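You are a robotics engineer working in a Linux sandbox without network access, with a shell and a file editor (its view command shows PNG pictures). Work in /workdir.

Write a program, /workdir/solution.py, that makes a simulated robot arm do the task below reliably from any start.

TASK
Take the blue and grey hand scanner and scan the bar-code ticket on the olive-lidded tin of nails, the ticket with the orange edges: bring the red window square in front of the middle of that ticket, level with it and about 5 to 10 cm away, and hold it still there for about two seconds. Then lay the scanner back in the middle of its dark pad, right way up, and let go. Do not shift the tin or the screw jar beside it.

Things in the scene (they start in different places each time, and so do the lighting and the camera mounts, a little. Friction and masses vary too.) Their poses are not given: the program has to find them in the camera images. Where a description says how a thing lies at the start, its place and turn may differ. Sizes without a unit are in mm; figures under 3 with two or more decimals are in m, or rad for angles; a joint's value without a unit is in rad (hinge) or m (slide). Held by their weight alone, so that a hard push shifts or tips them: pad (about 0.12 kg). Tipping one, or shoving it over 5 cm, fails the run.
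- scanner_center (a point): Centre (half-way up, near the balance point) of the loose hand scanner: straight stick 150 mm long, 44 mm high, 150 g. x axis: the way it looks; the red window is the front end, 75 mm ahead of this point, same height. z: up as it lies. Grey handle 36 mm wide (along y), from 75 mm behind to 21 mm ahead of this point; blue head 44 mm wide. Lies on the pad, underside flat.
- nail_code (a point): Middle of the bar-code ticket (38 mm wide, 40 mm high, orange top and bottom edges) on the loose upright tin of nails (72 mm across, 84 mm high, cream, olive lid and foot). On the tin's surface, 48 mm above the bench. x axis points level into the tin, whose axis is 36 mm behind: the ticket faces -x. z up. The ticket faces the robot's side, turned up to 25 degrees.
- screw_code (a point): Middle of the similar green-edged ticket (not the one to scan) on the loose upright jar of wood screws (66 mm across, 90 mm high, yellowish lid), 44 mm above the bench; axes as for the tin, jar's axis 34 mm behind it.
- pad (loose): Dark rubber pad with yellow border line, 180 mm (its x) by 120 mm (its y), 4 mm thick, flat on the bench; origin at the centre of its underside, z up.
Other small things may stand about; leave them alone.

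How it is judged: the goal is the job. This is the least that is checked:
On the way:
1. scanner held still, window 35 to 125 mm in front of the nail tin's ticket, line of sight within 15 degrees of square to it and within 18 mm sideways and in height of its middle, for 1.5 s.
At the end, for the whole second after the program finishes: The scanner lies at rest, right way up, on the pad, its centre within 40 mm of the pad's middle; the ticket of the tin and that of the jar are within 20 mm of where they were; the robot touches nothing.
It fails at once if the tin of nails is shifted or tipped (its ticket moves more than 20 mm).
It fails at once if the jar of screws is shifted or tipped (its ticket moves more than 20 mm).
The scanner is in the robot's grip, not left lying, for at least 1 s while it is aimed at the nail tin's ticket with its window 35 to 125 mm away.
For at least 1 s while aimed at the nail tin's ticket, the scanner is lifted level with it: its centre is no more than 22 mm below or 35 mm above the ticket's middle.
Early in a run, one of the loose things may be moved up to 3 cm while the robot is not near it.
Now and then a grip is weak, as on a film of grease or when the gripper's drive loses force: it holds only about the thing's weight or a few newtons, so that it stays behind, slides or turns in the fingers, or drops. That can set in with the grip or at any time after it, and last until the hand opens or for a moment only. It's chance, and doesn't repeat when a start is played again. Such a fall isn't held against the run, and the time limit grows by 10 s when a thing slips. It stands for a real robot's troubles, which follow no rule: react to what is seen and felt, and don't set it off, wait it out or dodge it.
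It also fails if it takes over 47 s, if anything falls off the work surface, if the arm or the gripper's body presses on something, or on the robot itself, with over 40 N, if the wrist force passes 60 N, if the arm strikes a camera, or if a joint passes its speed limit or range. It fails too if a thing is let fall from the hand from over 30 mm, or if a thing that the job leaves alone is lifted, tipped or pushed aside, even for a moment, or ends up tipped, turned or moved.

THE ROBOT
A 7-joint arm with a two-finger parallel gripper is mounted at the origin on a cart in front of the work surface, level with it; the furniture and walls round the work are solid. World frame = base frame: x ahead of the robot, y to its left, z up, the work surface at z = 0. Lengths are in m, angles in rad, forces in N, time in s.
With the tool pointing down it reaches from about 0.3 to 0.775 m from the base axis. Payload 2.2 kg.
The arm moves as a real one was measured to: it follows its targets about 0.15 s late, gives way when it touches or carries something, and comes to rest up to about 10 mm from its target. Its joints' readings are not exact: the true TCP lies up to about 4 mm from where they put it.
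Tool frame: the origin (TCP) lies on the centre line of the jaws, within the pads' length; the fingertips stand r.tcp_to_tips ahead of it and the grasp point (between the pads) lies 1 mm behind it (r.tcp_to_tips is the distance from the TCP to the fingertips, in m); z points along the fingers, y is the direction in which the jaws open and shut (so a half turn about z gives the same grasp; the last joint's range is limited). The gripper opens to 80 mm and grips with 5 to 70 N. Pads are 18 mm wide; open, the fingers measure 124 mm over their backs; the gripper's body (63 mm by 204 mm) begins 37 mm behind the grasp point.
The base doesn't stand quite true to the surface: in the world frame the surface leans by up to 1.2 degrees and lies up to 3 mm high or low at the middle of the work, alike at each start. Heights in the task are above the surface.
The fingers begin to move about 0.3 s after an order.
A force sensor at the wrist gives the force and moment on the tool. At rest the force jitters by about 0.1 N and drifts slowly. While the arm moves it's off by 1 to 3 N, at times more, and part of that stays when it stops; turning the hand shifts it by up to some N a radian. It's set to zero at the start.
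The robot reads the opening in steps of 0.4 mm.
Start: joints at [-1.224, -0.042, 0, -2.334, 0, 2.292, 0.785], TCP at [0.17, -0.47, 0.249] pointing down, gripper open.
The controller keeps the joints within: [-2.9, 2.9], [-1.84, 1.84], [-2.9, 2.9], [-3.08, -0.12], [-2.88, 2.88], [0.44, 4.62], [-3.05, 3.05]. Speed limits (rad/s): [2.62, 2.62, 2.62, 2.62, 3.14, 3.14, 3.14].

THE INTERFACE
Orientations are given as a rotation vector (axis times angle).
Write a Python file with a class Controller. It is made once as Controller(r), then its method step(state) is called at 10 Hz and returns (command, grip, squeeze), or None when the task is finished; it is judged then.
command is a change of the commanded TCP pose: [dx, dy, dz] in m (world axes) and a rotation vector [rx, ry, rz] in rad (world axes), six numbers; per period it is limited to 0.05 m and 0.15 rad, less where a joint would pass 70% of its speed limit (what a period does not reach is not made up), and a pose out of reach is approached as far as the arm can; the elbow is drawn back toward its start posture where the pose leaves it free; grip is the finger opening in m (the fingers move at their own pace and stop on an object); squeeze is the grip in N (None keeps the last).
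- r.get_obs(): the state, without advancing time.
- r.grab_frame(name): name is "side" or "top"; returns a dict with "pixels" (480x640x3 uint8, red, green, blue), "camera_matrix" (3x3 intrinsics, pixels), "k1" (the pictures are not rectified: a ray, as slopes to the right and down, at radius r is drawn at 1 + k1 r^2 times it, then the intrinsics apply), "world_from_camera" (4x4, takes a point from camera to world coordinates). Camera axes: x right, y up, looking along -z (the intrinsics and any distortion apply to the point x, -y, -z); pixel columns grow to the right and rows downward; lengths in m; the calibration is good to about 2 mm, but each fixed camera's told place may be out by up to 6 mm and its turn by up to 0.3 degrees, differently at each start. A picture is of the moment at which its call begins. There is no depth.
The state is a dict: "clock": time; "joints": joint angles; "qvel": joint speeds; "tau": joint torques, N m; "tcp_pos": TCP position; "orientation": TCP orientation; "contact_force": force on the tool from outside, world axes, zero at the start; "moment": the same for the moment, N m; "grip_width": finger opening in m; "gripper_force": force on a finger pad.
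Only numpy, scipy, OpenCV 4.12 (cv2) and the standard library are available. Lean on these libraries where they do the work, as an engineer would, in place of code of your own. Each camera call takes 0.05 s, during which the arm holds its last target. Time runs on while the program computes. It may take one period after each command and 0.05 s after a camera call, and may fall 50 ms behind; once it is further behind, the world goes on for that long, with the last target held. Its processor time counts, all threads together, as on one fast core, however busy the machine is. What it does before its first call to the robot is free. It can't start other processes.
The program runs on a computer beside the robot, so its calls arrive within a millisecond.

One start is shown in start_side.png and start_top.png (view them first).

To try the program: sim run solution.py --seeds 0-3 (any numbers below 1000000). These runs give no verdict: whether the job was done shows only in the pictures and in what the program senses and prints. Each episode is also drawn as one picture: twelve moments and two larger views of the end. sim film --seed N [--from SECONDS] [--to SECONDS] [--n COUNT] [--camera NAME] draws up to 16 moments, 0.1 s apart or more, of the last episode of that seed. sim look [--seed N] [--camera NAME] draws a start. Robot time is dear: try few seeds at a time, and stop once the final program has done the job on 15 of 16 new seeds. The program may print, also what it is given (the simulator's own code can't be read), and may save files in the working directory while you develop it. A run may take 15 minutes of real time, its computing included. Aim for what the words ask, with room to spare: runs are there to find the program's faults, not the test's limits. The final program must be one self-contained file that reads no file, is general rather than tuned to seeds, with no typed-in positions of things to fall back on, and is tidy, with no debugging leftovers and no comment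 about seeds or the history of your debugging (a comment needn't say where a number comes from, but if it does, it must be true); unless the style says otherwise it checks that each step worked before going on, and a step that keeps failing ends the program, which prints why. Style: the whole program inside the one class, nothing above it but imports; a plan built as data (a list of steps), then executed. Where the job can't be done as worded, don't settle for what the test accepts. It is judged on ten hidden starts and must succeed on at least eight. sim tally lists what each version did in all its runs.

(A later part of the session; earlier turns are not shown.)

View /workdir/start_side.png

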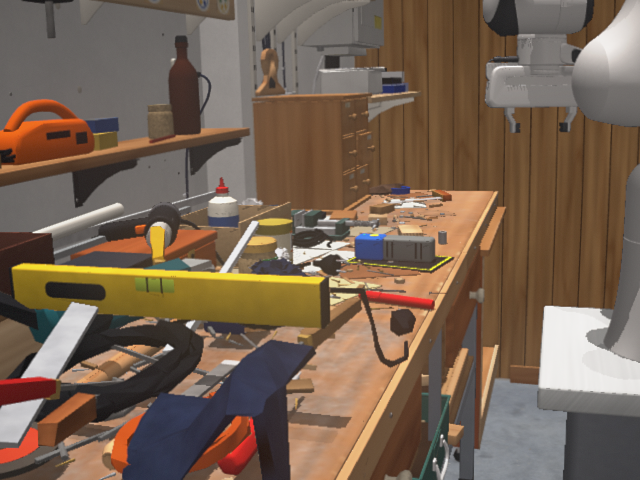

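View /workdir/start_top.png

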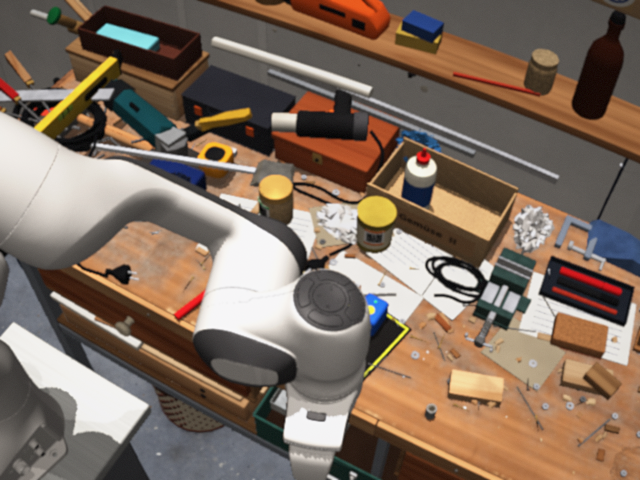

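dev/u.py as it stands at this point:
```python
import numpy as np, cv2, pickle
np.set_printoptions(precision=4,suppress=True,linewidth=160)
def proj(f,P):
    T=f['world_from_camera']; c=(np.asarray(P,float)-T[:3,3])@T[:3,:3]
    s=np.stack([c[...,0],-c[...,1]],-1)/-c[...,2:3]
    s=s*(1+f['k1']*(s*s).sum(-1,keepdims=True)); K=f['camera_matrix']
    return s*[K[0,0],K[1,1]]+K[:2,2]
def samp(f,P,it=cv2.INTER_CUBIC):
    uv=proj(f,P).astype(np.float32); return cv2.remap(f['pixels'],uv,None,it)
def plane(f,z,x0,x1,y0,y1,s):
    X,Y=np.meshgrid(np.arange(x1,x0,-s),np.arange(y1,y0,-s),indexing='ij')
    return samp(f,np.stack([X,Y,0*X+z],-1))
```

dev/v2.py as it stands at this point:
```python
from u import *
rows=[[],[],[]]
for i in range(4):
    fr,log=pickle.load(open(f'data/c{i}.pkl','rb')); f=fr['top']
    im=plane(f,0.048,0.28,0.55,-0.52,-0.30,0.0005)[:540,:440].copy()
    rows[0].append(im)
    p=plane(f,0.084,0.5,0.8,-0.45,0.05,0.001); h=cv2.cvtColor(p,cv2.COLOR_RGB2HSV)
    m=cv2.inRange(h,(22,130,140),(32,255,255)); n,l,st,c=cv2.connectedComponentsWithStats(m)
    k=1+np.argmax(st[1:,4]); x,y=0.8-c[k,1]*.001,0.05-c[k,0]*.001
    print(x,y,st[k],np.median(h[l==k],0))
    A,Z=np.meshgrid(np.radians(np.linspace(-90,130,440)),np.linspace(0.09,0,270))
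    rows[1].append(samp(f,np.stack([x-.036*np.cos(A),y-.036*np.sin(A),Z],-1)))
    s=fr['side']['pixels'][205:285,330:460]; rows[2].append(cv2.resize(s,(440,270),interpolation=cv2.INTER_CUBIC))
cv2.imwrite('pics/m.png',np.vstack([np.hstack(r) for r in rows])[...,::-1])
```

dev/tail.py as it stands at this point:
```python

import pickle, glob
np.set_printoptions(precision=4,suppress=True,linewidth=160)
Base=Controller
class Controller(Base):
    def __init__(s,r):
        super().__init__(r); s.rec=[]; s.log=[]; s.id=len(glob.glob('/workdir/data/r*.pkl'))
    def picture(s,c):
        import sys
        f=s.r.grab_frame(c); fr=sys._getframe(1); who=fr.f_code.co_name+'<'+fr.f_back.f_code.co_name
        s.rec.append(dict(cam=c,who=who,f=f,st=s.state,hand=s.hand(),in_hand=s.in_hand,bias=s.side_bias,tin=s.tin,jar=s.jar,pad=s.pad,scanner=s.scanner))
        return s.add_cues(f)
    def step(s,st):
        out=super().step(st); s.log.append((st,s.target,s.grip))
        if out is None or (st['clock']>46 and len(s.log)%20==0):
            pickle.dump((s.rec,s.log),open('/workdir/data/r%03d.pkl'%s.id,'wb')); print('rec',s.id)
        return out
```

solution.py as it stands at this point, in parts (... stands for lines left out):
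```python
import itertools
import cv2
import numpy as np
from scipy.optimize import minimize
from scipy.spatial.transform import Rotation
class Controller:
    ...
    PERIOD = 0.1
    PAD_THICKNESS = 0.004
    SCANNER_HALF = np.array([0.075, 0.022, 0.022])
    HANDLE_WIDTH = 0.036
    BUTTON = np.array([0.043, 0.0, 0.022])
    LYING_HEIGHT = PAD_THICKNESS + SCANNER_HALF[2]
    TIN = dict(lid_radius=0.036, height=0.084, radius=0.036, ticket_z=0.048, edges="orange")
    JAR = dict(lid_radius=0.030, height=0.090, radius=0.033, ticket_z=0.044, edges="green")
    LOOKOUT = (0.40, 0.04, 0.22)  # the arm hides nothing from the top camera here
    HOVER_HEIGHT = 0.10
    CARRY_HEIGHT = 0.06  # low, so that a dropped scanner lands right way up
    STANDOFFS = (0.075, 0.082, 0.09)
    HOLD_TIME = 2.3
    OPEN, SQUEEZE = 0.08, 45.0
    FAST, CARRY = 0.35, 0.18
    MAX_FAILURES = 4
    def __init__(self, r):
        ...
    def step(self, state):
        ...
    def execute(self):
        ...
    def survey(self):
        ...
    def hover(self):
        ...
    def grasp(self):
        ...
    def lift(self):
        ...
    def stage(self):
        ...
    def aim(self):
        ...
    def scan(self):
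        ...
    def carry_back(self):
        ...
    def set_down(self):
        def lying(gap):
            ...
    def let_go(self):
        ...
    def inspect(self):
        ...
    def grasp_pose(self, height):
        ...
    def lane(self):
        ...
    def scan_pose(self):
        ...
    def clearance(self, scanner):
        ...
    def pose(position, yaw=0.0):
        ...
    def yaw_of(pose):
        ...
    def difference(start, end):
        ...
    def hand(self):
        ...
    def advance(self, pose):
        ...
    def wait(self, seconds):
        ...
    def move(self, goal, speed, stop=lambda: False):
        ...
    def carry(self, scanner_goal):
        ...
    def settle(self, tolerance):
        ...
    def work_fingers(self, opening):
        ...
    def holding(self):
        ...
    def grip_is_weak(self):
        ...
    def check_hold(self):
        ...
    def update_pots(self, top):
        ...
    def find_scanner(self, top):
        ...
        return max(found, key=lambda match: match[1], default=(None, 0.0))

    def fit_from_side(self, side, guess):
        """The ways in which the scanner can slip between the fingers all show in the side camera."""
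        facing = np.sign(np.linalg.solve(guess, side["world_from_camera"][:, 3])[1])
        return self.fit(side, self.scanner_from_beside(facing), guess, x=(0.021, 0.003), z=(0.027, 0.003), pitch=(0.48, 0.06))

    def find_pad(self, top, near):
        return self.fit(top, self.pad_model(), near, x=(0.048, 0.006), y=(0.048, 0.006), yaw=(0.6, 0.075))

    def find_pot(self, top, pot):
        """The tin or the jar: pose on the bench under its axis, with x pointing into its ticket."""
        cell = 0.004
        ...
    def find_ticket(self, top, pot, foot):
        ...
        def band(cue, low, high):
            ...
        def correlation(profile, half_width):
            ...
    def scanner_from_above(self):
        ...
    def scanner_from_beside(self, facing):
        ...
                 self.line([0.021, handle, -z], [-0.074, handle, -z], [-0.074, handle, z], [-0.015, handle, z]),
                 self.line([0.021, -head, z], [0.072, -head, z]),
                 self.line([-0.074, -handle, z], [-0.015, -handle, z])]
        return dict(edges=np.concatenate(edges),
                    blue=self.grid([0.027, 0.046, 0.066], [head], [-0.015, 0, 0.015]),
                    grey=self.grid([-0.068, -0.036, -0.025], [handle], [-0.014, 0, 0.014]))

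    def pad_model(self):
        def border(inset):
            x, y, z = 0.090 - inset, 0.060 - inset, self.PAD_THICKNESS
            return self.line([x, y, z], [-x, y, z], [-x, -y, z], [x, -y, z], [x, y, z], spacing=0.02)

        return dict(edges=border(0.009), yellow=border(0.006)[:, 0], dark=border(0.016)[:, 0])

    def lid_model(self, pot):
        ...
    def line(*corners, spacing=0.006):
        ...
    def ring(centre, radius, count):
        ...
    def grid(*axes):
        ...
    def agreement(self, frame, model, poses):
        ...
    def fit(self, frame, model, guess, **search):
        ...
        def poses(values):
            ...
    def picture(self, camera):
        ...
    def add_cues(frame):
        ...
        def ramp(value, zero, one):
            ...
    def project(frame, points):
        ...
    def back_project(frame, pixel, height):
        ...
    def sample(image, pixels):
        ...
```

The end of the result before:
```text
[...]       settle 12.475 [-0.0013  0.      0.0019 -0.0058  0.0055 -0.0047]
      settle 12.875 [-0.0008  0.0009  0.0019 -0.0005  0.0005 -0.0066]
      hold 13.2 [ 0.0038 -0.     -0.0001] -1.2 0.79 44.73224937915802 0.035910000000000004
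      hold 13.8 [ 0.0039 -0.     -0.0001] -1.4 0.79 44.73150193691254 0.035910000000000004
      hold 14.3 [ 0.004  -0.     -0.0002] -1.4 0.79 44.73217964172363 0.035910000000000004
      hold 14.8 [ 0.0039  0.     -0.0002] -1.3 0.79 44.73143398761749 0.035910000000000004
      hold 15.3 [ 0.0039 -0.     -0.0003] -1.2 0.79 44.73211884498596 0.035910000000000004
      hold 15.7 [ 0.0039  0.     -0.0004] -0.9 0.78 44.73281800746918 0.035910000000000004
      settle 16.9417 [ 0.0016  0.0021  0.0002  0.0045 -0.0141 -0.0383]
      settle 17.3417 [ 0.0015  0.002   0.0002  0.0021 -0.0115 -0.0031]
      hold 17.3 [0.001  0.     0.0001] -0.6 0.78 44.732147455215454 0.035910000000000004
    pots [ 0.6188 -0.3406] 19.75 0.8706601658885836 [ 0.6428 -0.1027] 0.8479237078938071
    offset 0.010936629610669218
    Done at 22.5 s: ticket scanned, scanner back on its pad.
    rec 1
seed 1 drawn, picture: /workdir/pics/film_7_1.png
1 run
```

```bash
cd /workdir; cat > dev/show.py <<'E'
from u import *
import sys; sys.path.insert(0,'.')
from solution import Controller
v=Controller(None)
def draw(f,im,model,T,S,o,col=(255,0,255)):
    for a,b in v.project(f,model['edges']@T[:3,:3].T+T[:3,3]):
        m=((a+b)/2+.5-o)*S; cv2.circle(im,(int(m[0]),int(m[1])),1,col,-1)
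def tile(e,fit=True):
    f=v.add_cues(e['f']); T=e['hand']@e['in_hand'] if e['in_hand'] is not None else e['scanner']
    if T is None: return None
    if e['cam']=='side':
        T=T.copy(); T[:3,3]+=e['bias']; W=80
    else: W=120
    c=v.project(f,T[None,:3,3])[0].astype(int); o=c-[W,W*3//4+(0 if W==80 else 20)]; S=240/W
    im=cv2.warpAffine(f['pixels'],np.float32([[S,0,(.5-o[0])*S-.5],[0,S,(.5-o[1])*S-.5]]),(480,360),flags=cv2.INTER_CUBIC)
    if e['cam']=='side':
        m=v.scanner_from_beside(1); draw(f,im,m,T,S,o,(0,255,0)); s,sc=v.fit_from_side(f,T); draw(f,im,m,s,S,o)
    else: draw(f,im,v.scanner_from_above(),T,S,o)
    cv2.putText(im,'%.1f %s'%(e['st']['clock'],e['who']),(4,16),0,.55,(255,255,255),2); cv2.putText(im,'%.1f %s'%(e['st']['clock'],e['who']),(4,16),0,.55,(0,0,0),1)
    return im
def sheet(ims,name='pics/m.png'):
    ims=[i for i in ims if i is not None]
    while len(ims)%4: ims.append(ims[0]*0)
    cv2.imwrite(name,np.vstack([np.hstack(ims[i:i+4]) for i in range(0,len(ims),4)])[...,::-1])
def load(i): return pickle.load(open('data/r%03d.pkl'%i,'rb'))
if __name__=='__main__':
    ims=[]
    for a in sys.argv[1:]:
        i,t0,t1=a.split(':'); rec,log=load(int(i))
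        ims+=[tile(e) for e in rec if float(t0)<=e['st']['clock']<=float(t1)]
    sheet(ims)
E
python3 dev/show.py 0:4:12 1:4:13.5
```

View /workdir/pics/m.png

View /workdir/pics/film_7_1.png

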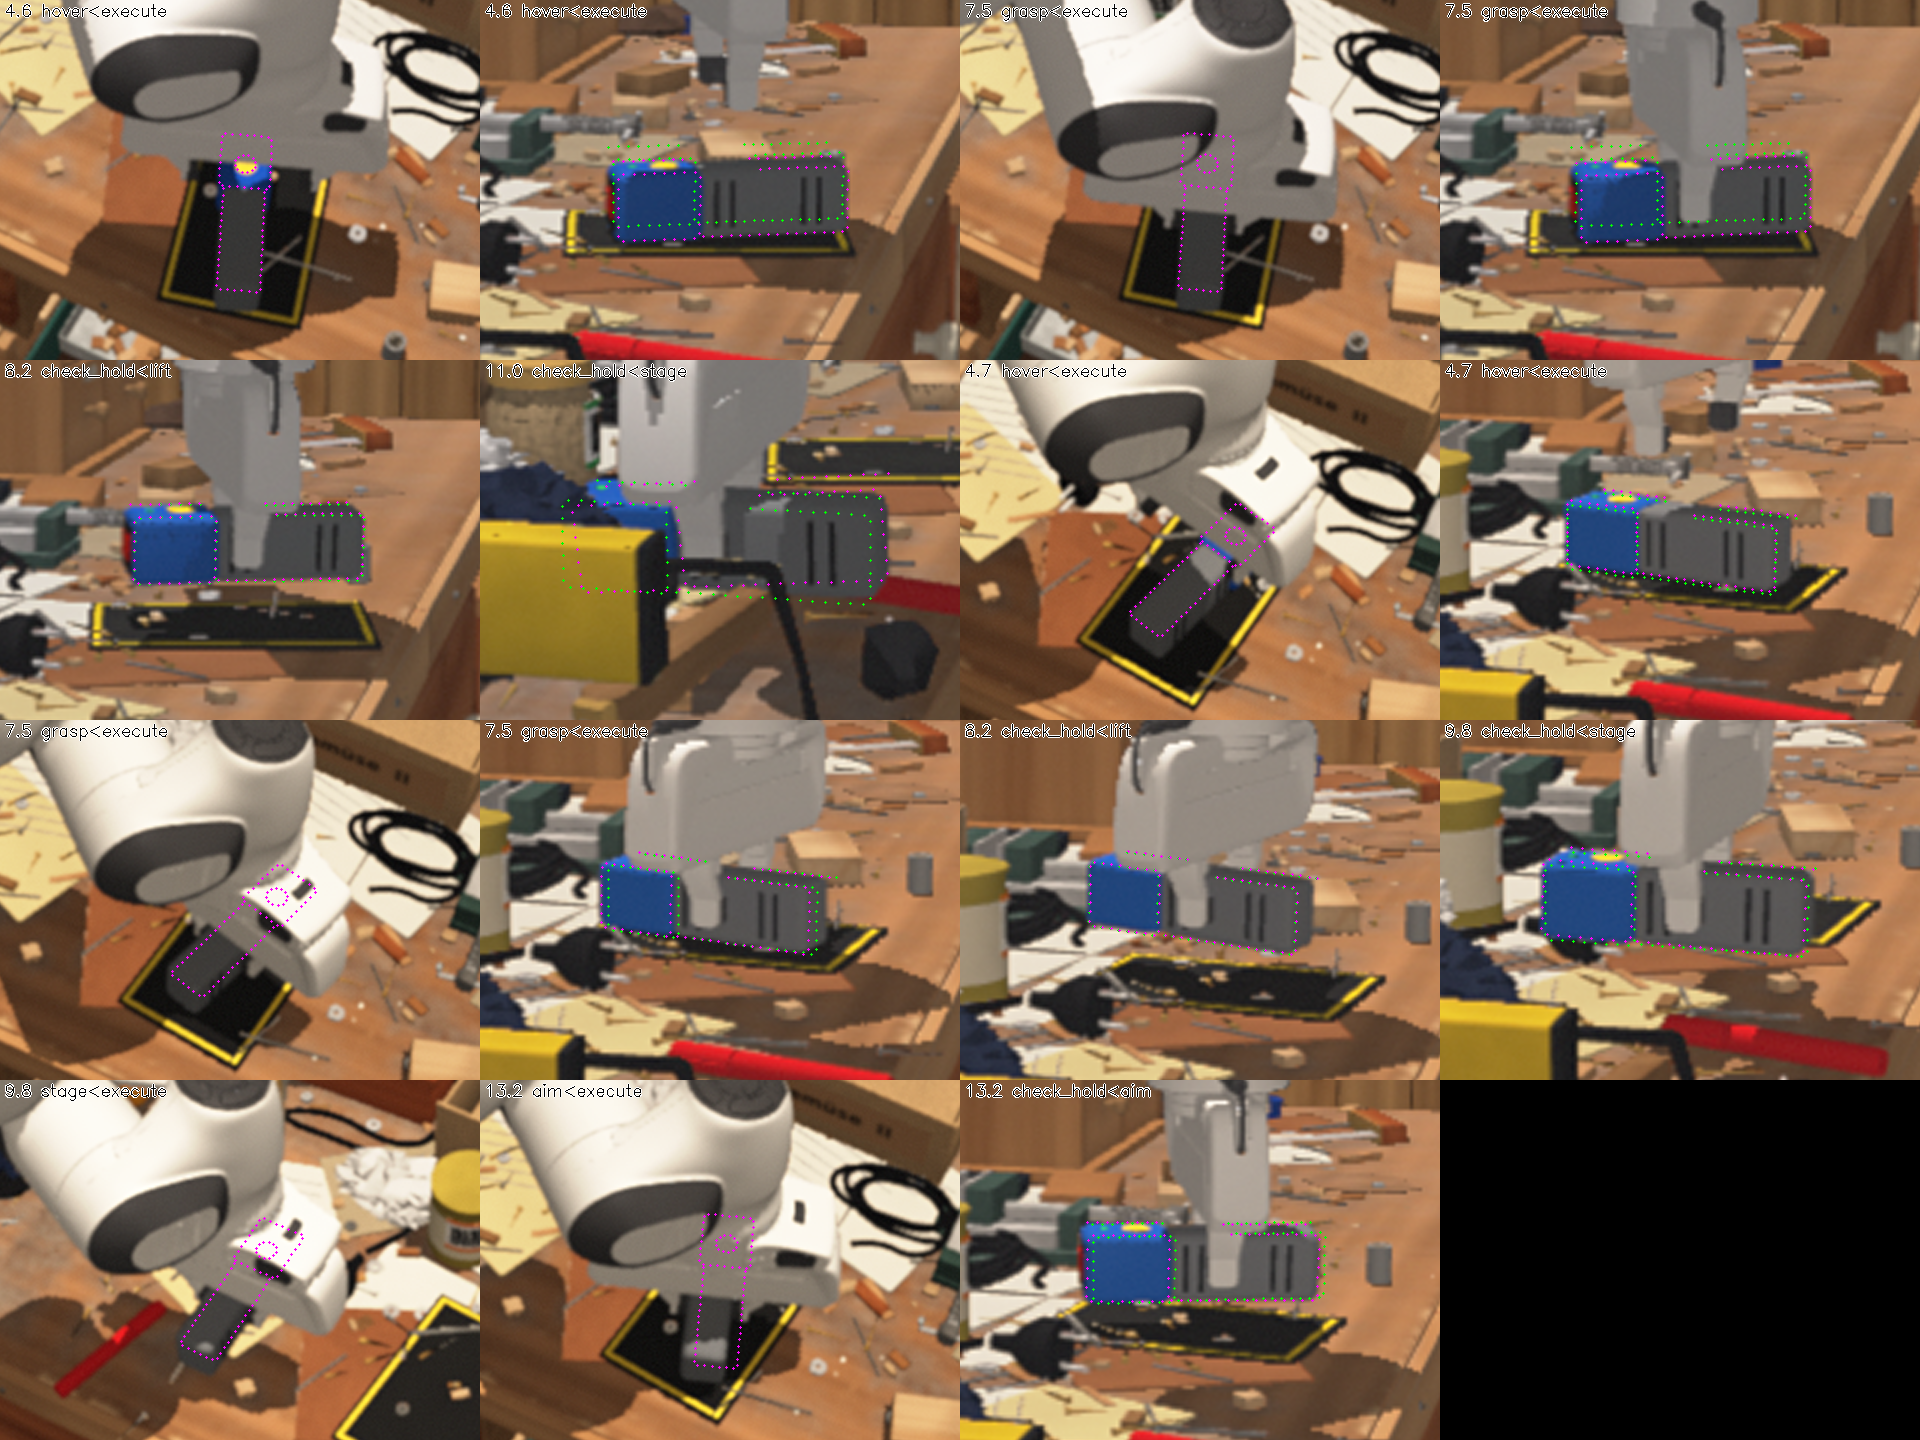

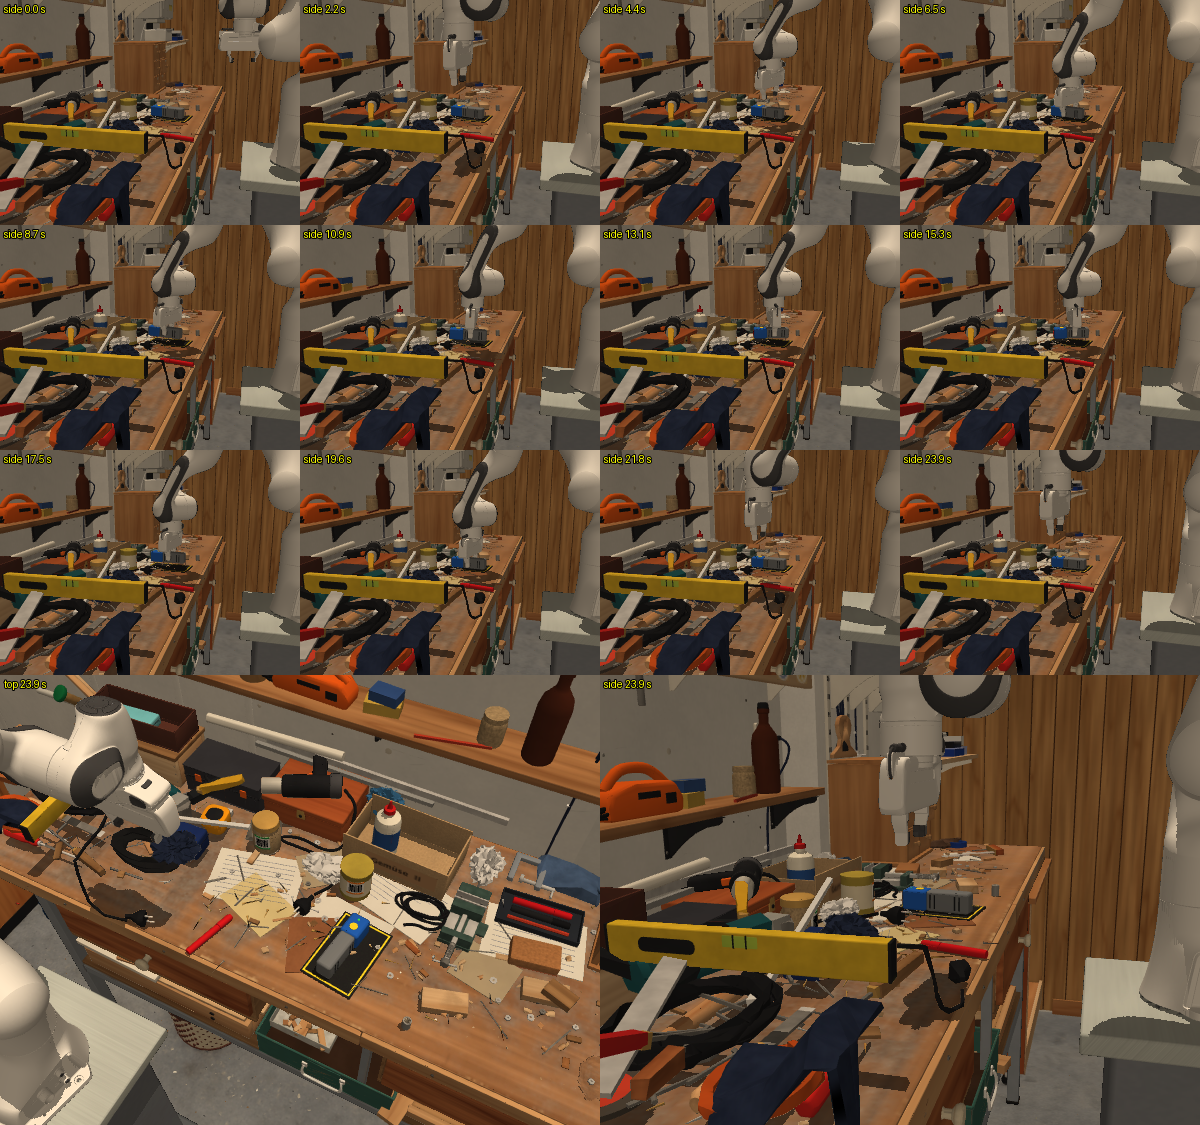

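```bash
cd /workdir; python3 - <<'E'
s=open('solution.py').read()
s=s.replace('''    def pad_model(self):''','''    def handle_outline(self, eye):
        """Silhouette of the part of the handle that sticks out behind the hand, seen from this point."""
        centre, half = np.array([-0.049, 0, 0]), np.array([0.025, 0.017, 0.021])
        faces = [sign * axis for axis in np.eye(3) for sign in (-1, 1) if sign * axis[0] < 1]
        edges = []
        for a, b in itertools.combinations(faces, 2):
            if a @ b == 0 and ((eye - centre - a * half) @ a > 0) != ((eye - centre - b * half) @ b > 0):
                edges.append(self.line(*[centre + (a + b + end * np.cross(a, b)) * half for end in (-1, 1)], spacing=0.004))
        return dict(edges=np.concatenate(edges), grey=centre + self.grid([-0.8, 0, 0.8], [-0.75, 0.75], [-0.75, 0.75]) * half)

    def pad_model(self):''')
s=s.replace('''    def find_pad(self''','''    def fit_handle(self, top, guess):
        eye = np.linalg.solve(guess, top["world_from_camera"][:, 3])[:3]
        return self.fit(top, self.handle_outline(eye), guess, x=(0.02, 0.002), y=(0.02, 0.002))

    def find_pad(self''')
open('solution.py','w').write(s)
E
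cat > dev/t2.py <<'E'
from show import *
ims=[]
for i in map(int,sys.argv[1:]):
    rec,log=load(i)
    for e in rec:
        if e['cam']!='top' or e['who'].startswith('survey') or (i==0 and e['st']['clock']>10): continue
        f=v.add_cues(e['f']); T=e['hand']@e['in_hand'] if e['in_hand'] is not None else e['scanner']
        s,sc=v.fit_handle(f,T); print(i,e['who'],round(e['st']['clock'],1),np.linalg.solve(T,s)[:2,3],s[:2,3]-T[:2,3],round(sc,2))
        o=v.project(f,(T@[-.04,0,0,1])[None,:3])[0].astype(int)-[48,36]; S=5
        im=cv2.warpAffine(f['pixels'],np.float32([[S,0,(.5-o[0])*S-.5],[0,S,(.5-o[1])*S-.5]]),(480,360),flags=cv2.INTER_CUBIC)
        im=(255*(im/255)**.6).astype(np.uint8)
        draw(f,im,v.handle_outline(np.linalg.solve(T,f['world_from_camera'][:,3])[:3]),s,S,o); ims.append(im)
sheet(ims[:24])
E
python3 dev/t2.py 0 1; python3 - <<'E'
import sys; sys.path.insert(0,'dev')
from show import *
rec,log=load(1)
for st,T,g in log:
    if 6.4<st['clock']<8.4 or 12.5<st['clock']<20: print(round(st['clock'],2),st['tcp_pos'],T[:3,3],st['contact_force'].round(1),round(st['grip_width'],4),round(st['gripper_force'],1),g)
E
```

View /workdir/pics/m.png

```text
0 hover<execute 4.6 [ 0.0024 -0.0008] [0.0025 0.0002] 0.67
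0 grasp<execute 7.5 [ 0.0028 -0.0014] [ 0.0032 -0.0002] 0.66
1 hover<execute 4.7 [0.0027 0.0005] [ 0.0028 -0.0003] 0.74
1 grasp<execute 7.5 [0.0034 0.0068] [0.005  0.0057] 0.73
1 stage<execute 9.8 [0.0075 0.009 ] [0.0075 0.009 ] 0.66
1 aim<execute 13.2 [0.0091 0.0096] [0.0052 0.0122] 0.82
1 scan<execute 15.7 [0.0096 0.0095] [0.0057 0.0122] 0.82
6.46 [ 0.4601 -0.3999  0.028 ] [ 0.4608 -0.4006  0.026 ] [ 0.4  1.3 -0.1] 0.0801 0.0 0.08
6.56 [ 0.46   -0.4004  0.0272] [ 0.4608 -0.4006  0.026 ] [ 0.8  1.2 -0. ] 0.0801 0.0 0.0
6.66 [ 0.4602 -0.4004  0.027 ] [ 0.4608 -0.4006  0.026 ] [ 0.5  1.2 -0. ] 0.0801 0.0 0.0
6.76 [ 0.4605 -0.4002  0.027 ] [ 0.4608 -0.4006  0.026 ] [0.7 1.5 0.2] 0.0801 0.0 0.0
6.86 [ 0.4606 -0.4001  0.0271] [ 0.4608 -0.4006  0.026 ] [0.8 1.7 0. ] 0.0801 0.0 0.0
6.96 [ 0.4606 -0.4001  0.027 ] [ 0.4608 -0.4006  0.026 ] [0.6 1.6 0. ] 0.0737 0.0 0.0
7.06 [ 0.4605 -0.4002  0.0271] [ 0.4608 -0.4006  0.026 ] [ 0.6  1.5 -0. ] 0.0643 0.0 0.0
7.16 [ 0.4605 -0.4001  0.027 ] [ 0.4608 -0.4006  0.026 ] [ 0.8  1.4 -0.3] 0.0544 0.0 0.0
7.26 [ 0.4605 -0.4002  0.0271] [ 0.4608 -0.4006  0.026 ] [ 0.6  0.8 -0.4] 0.0442 0.2 0.0
7.36 [ 0.4603 -0.4005  0.0271] [ 0.4608 -0.4006  0.026 ] [ 0.5  1.  -0.5] 0.0359 44.7 0.0
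7.46 [ 0.4603 -0.4005  0.0271] [ 0.4608 -0.4006  0.0315] [0.4 0.9 0.3] 0.0359 44.7 0.0
7.74 [ 0.4603 -0.4005  0.0271] [ 0.4608 -0.4006  0.0435] [0.4 1.1 0.2] 0.0359 44.7 0.0
7.84 [ 0.4606 -0.4007  0.0273] [ 0.4608 -0.4006  0.0556] [-0.   2.  -1.5] 0.0359 44.7 0.0
7.94 [ 0.463  -0.4023  0.0303] [ 0.4608 -0.4006  0.0611] [ 1.1  1.1 -1.5] 0.0359 44.7 0.0
8.04 [ 0.4666 -0.4053  0.0391] [ 0.4608 -0.4006  0.0611] [-0.2  1.7 -2.6] 0.0359 44.7 0.0
8.14 [ 0.4694 -0.4079  0.05  ] [ 0.4608 -0.4006  0.0611] [ 1.1  1.  -0.1] 0.0359 44.7 0.0
8.24 [ 0.4695 -0.408   0.0561] [ 0.4603 -0.3974  0.0611] [ 0.5  1.4 -0.7] 0.0359 44.7 0.0
12.57 [ 0.4434 -0.4041  0.0472] [ 0.442  -0.404   0.0491] [ 0.5  2.3 -1. ] 0.0359 44.7 0.0
12.68 [ 0.4431 -0.4045  0.0472] [ 0.442  -0.404   0.0491] [ 0.5  2.4 -0.7] 0.0359 44.7 0.0
12.78 [ 0.4429 -0.4049  0.0472] [ 0.442  -0.404   0.0491] [ 0.2  2.2 -1.2] 0.0359 44.7 0.0
12.88 [ 0.4429 -0.4049  0.0472] [ 0.442  -0.404   0.0491] [ 0.4  2.4 -1.4] 0.0359 44.7 0.0
12.97 [ 0.4428 -0.405   0.0472] [ 0.442  -0.404   0.0491] [ 0.5  2.1 -1.3] 0.0359 44.7 0.0
13.07 [ 0.4428 -0.4051  0.0472] [ 0.442  -0.404   0.0491] [ 0.2  2.6 -1.2] 0.0359 44.7 0.0
13.18 [ 0.4426 -0.4052  0.0472] [ 0.442  -0.404   0.0491] [ 0.3  2.3 -1.4] 0.0359 44.7 0.0
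13.45 [ 0.4426 -0.4053  0.0472] [ 0.442  -0.404   0.0491] [ 0.4  1.9 -1.4] 0.0359 44.7 0.0
13.55 [ 0.4425 -0.4053  0.0472] [ 0.442  -0.404   0.0491] [ 0.4  2.2 -1.4] 0.0359 44.7 0.0
13.65 [ 0.4425 -0.4054  0.0472] [ 0.442  -0.404   0.0491] [ 0.6  2.3 -1.3] 0.0359 44.7 0.0
13.75 [ 0.4424 -0.4054  0.0471] [ 0.442  -0.404   0.0491] [ 0.4  2.2 -1.2] 0.0359 44.7 0.0
13.97 [ 0.4424 -0.4055  0.0471] [ 0.442  -0.404   0.0491] [ 0.2  2.2 -1.7] 0.0359 44.7 0.0
14.07 [ 0.4424 -0.4055  0.0471] [ 0.442  -0.404   0.0491] [ 0.3  2.1 -1.2] 0.0359 44.7 0.0
14.17 [ 0.4423 -0.4056  0.0471] [ 0.442  -0.404   0.0491] [ 0.6  2.1 -1.2] 0.0359 44.7 0.0
14.27 [ 0.4423 -0.4056  0.0471] [ 0.442  -0.404   0.0491] [ 0.5  2.2 -1.4] 0.0359 44.7 0.0
14.49 [ 0.4423 -0.4057  0.0471] [ 0.442  -0.404   0.0491] [ 0.4  2.3 -1.1] 0.0359 44.7 0.0
14.59 [ 0.4422 -0.4057  0.0471] [ 0.442  -0.404   0.0491] [ 0.4  2.4 -1.5] 0.0359 44.7 0.0
14.69 [ 0.4422 -0.4057  0.0471] [ 0.442  -0.404   0.0491] [ 0.4  2.1 -1.7] 0.0359 44.7 0.0
14.79 [ 0.4422 -0.4058  0.0471] [ 0.442  -0.404   0.0491] [ 0.5  2.1 -1.4] 0.0359 44.7 0.0
14.99 [ 0.4421 -0.4058  0.0471] [ 0.442  -0.404   0.0491] [ 0.4  2.6 -1.4] 0.0359 44.7 0.0
15.09 [ 0.4421 -0.4058  0.0471] [ 0.442  -0.404   0.0491] [ 0.3  2.2 -1.2] 0.0359 44.7 0.0
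15.19 [ 0.4421 -0.4059  0.0471] [ 0.442  -0.404   0.0491] [ 0.2  2.2 -1.6] 0.0359 44.7 0.0
15.29 [ 0.442  -0.4059  0.0471] [ 0.442  -0.404   0.0491] [ 0.4  2.2 -1.4] 0.0359 44.7 0.0
15.44 [ 0.442  -0.4059  0.0471] [ 0.442  -0.404   0.0491] [ 0.5  2.2 -1.1] 0.0359 44.7 0.0
15.54 [ 0.442  -0.406   0.0471] [ 0.442  -0.404   0.0491] [ 0.4  2.2 -1.5] 0.0359 44.7 0.0
15.64 [ 0.442  -0.406   0.0471] [ 0.442  -0.404   0.0491] [ 0.2  2.3 -1.5] 0.0359 44.7 0.0
15.74 [ 0.4419 -0.406   0.0471] [ 0.4428 -0.4035  0.0492] [ 0.3  2.4 -1.5] 0.0359 44.7 0.0
16.04 [ 0.4419 -0.4061  0.0471] [ 0.4446 -0.4022  0.0495] [ 0.2  2.3 -1.8] 0.0359 44.7 0.0
16.14 [ 0.4419 -0.4062  0.0472] [ 0.4472 -0.4005  0.0499] [-0.1  2.1 -1.8] 0.0359 44.7 0.0
16.24 [ 0.4425 -0.4059  0.0474] [ 0.45   -0.3985  0.0503] [ 0.1  3.1 -1.7] 0.0359 44.7 0.0
16.34 [ 0.4444 -0.4044  0.0479] [ 0.4526 -0.3968  0.0507] [-0.2  2.  -1.2] 0.0359 44.7 0.0
16.44 [ 0.4474 -0.402   0.0487] [ 0.4544 -0.3955  0.051 ] [ 0.3  2.2 -1.3] 0.0359 44.7 0.0
16.54 [ 0.4504 -0.3995  0.0495] [ 0.4552 -0.395   0.0511] [-0.2  1.3 -1.8] 0.0359 44.7 0.0
16.64 [ 0.4527 -0.3976  0.0502] [ 0.4552 -0.395   0.0511] [ 1.4  1.3 -1.1] 0.0359 44.7 0.0
16.74 [ 0.4539 -0.3967  0.0507] [ 0.4552 -0.395   0.0511] [ 0.9  2.5 -1.1] 0.0359 44.7 0.0
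16.84 [ 0.454  -0.3966  0.0508] [ 0.4552 -0.395   0.0511] [ 1.   1.6 -2. ] 0.0359 44.7 0.0
16.94 [ 0.4536 -0.3971  0.0508] [ 0.4552 -0.395   0.0511] [ 0.7  1.5 -1. ] 0.0359 44.7 0.0
17.04 [ 0.4535 -0.3972  0.0508] [ 0.4552 -0.395   0.0511] [ 0.5  1.3 -1.6] 0.0359 44.7 0.0
17.14 [ 0.4536 -0.3971  0.0508] [ 0.4552 -0.395   0.0511] [ 0.6  1.7 -1.7] 0.0359 44.7 0.0
17.24 [ 0.4536 -0.397   0.0508] [ 0.4552 -0.395   0.0511] [ 0.8  1.5 -1.9] 0.0359 44.7 0.0
17.34 [ 0.4537 -0.397   0.0508] [ 0.4552 -0.395   0.0489] [ 0.5  1.3 -2.1] 0.0359 44.7 0.0
17.49 [ 0.4536 -0.397   0.0508] [ 0.4552 -0.395   0.0441] [ 1.   1.5 -1.5] 0.0359 44.7 0.0
17.59 [ 0.4537 -0.397   0.0508] [ 0.4552 -0.395   0.0393] [ 0.7  1.7 -1.5] 0.0359 44.7 0.0
17.69 [ 0.4535 -0.3966  0.0503] [ 0.4552 -0.395   0.0371] [ 0.9  2.  -1.2] 0.0359 44.7 0.0
17.79 [ 0.4528 -0.3955  0.0476] [ 0.4552 -0.395   0.0371] [ 1.   1.4 -1.5] 0.0359 44.7 0.0
17.89 [ 0.4515 -0.3939  0.0434] [ 0.4552 -0.395   0.0371] [ 1.2  2.1 -1.2] 0.0359 44.7 0.0
17.99 [ 0.4507 -0.3931  0.041 ] [ 0.4552 -0.395   0.0351] [ 0.6  1.6 -2.1] 0.0359 44.7 0.0
18.09 [ 0.4508 -0.393   0.0409] [ 0.4552 -0.395   0.0331] [ 1.1  1.  -1.3] 0.0359 44.7 0.0
18.19 [ 0.4509 -0.3928  0.0408] [ 0.4552 -0.395   0.0311] [ 0.8  1.4 -1.1] 0.0359 44.7 0.0
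18.29 [ 0.4507 -0.3924  0.0401] [ 0.4552 -0.395   0.0291] [ 0.8  1.5 -1.4] 0.0359 44.7 0.0
18.39 [ 0.4502 -0.3916  0.0383] [ 0.4552 -0.395   0.0271] [ 1.5  1.3 -1.7] 0.0359 44.7 0.0
18.49 [ 0.4496 -0.3908  0.036 ] [ 0.4552 -0.395   0.0251] [ 0.2  1.8 -1. ] 0.0359 44.7 0.0
18.59 [ 0.4492 -0.3905  0.034 ] [ 0.4552 -0.395   0.0231] [ 0.5  1.9 -1.7] 0.0359 44.7 0.0
18.69 [ 0.4491 -0.3904  0.0322] [ 0.4552 -0.395   0.0211] [ 1.2  1.1 -1.3] 0.0359 44.7 0.0
18.79 [ 0.4492 -0.3904  0.0303] [ 0.4552 -0.395   0.0191] [ 0.3  1.7 -1.2] 0.0359 44.7 0.0
18.89 [ 0.4492 -0.3904  0.0284] [ 0.4552 -0.395   0.0171] [-0.6  2.   1.3] 0.0359 44.7 0.0
18.99 [ 0.4493 -0.3905  0.028 ] [ 0.4552 -0.395   0.0171] [-0.7  2.6  2.2] 0.0359 44.7 0.08
19.09 [ 0.4493 -0.3905  0.0278] [ 0.4552 -0.395   0.0171] [-1.3  2.6  2.9] 0.0359 44.7 0.08
19.19 [ 0.4493 -0.3905  0.0276] [ 0.4552 -0.395   0.0171] [-1.5  3.   3.7] 0.0359 44.7 0.08
19.29 [ 0.4493 -0.3905  0.0276] [ 0.4552 -0.395   0.0171] [-1.5  3.   3.4] 0.0359 44.7 0.08
19.39 [ 0.4495 -0.3904  0.0267] [ 0.4552 -0.395   0.0171] [ 1.   1.  -0.1] 0.042 0.0 0.08
19.49 [ 0.4499 -0.3903  0.0252] [ 0.4552 -0.395   0.0171] [ 0.8  1.4 -0. ] 0.0514 0.0 0.08
19.59 [ 0.4502 -0.3904  0.0244] [ 0.4552 -0.395   0.0171] [ 0.7  1.1 -0.2] 0.0616 0.0 0.08
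19.69 [ 0.4504 -0.3907  0.0245] [ 0.4552 -0.395   0.0171] [0.5 1.2 0.4] 0.0714 0.0 0.08
19.79 [ 0.4505 -0.3908  0.0246] [ 0.4552 -0.395   0.0171] [ 0.8  1.4 -0.2] 0.0786 0.0 0.08
19.89 [ 0.4506 -0.3908  0.0246] [ 0.4552 -0.395   0.0171] [ 0.6  1.7 -0.3] 0.0798 0.0 0.08
19.99 [ 0.4506 -0.3907  0.0246] [ 0.4552 -0.395   0.0215] [ 0.6  1.3 -0. ] 0.0801 0.0 0.08
```

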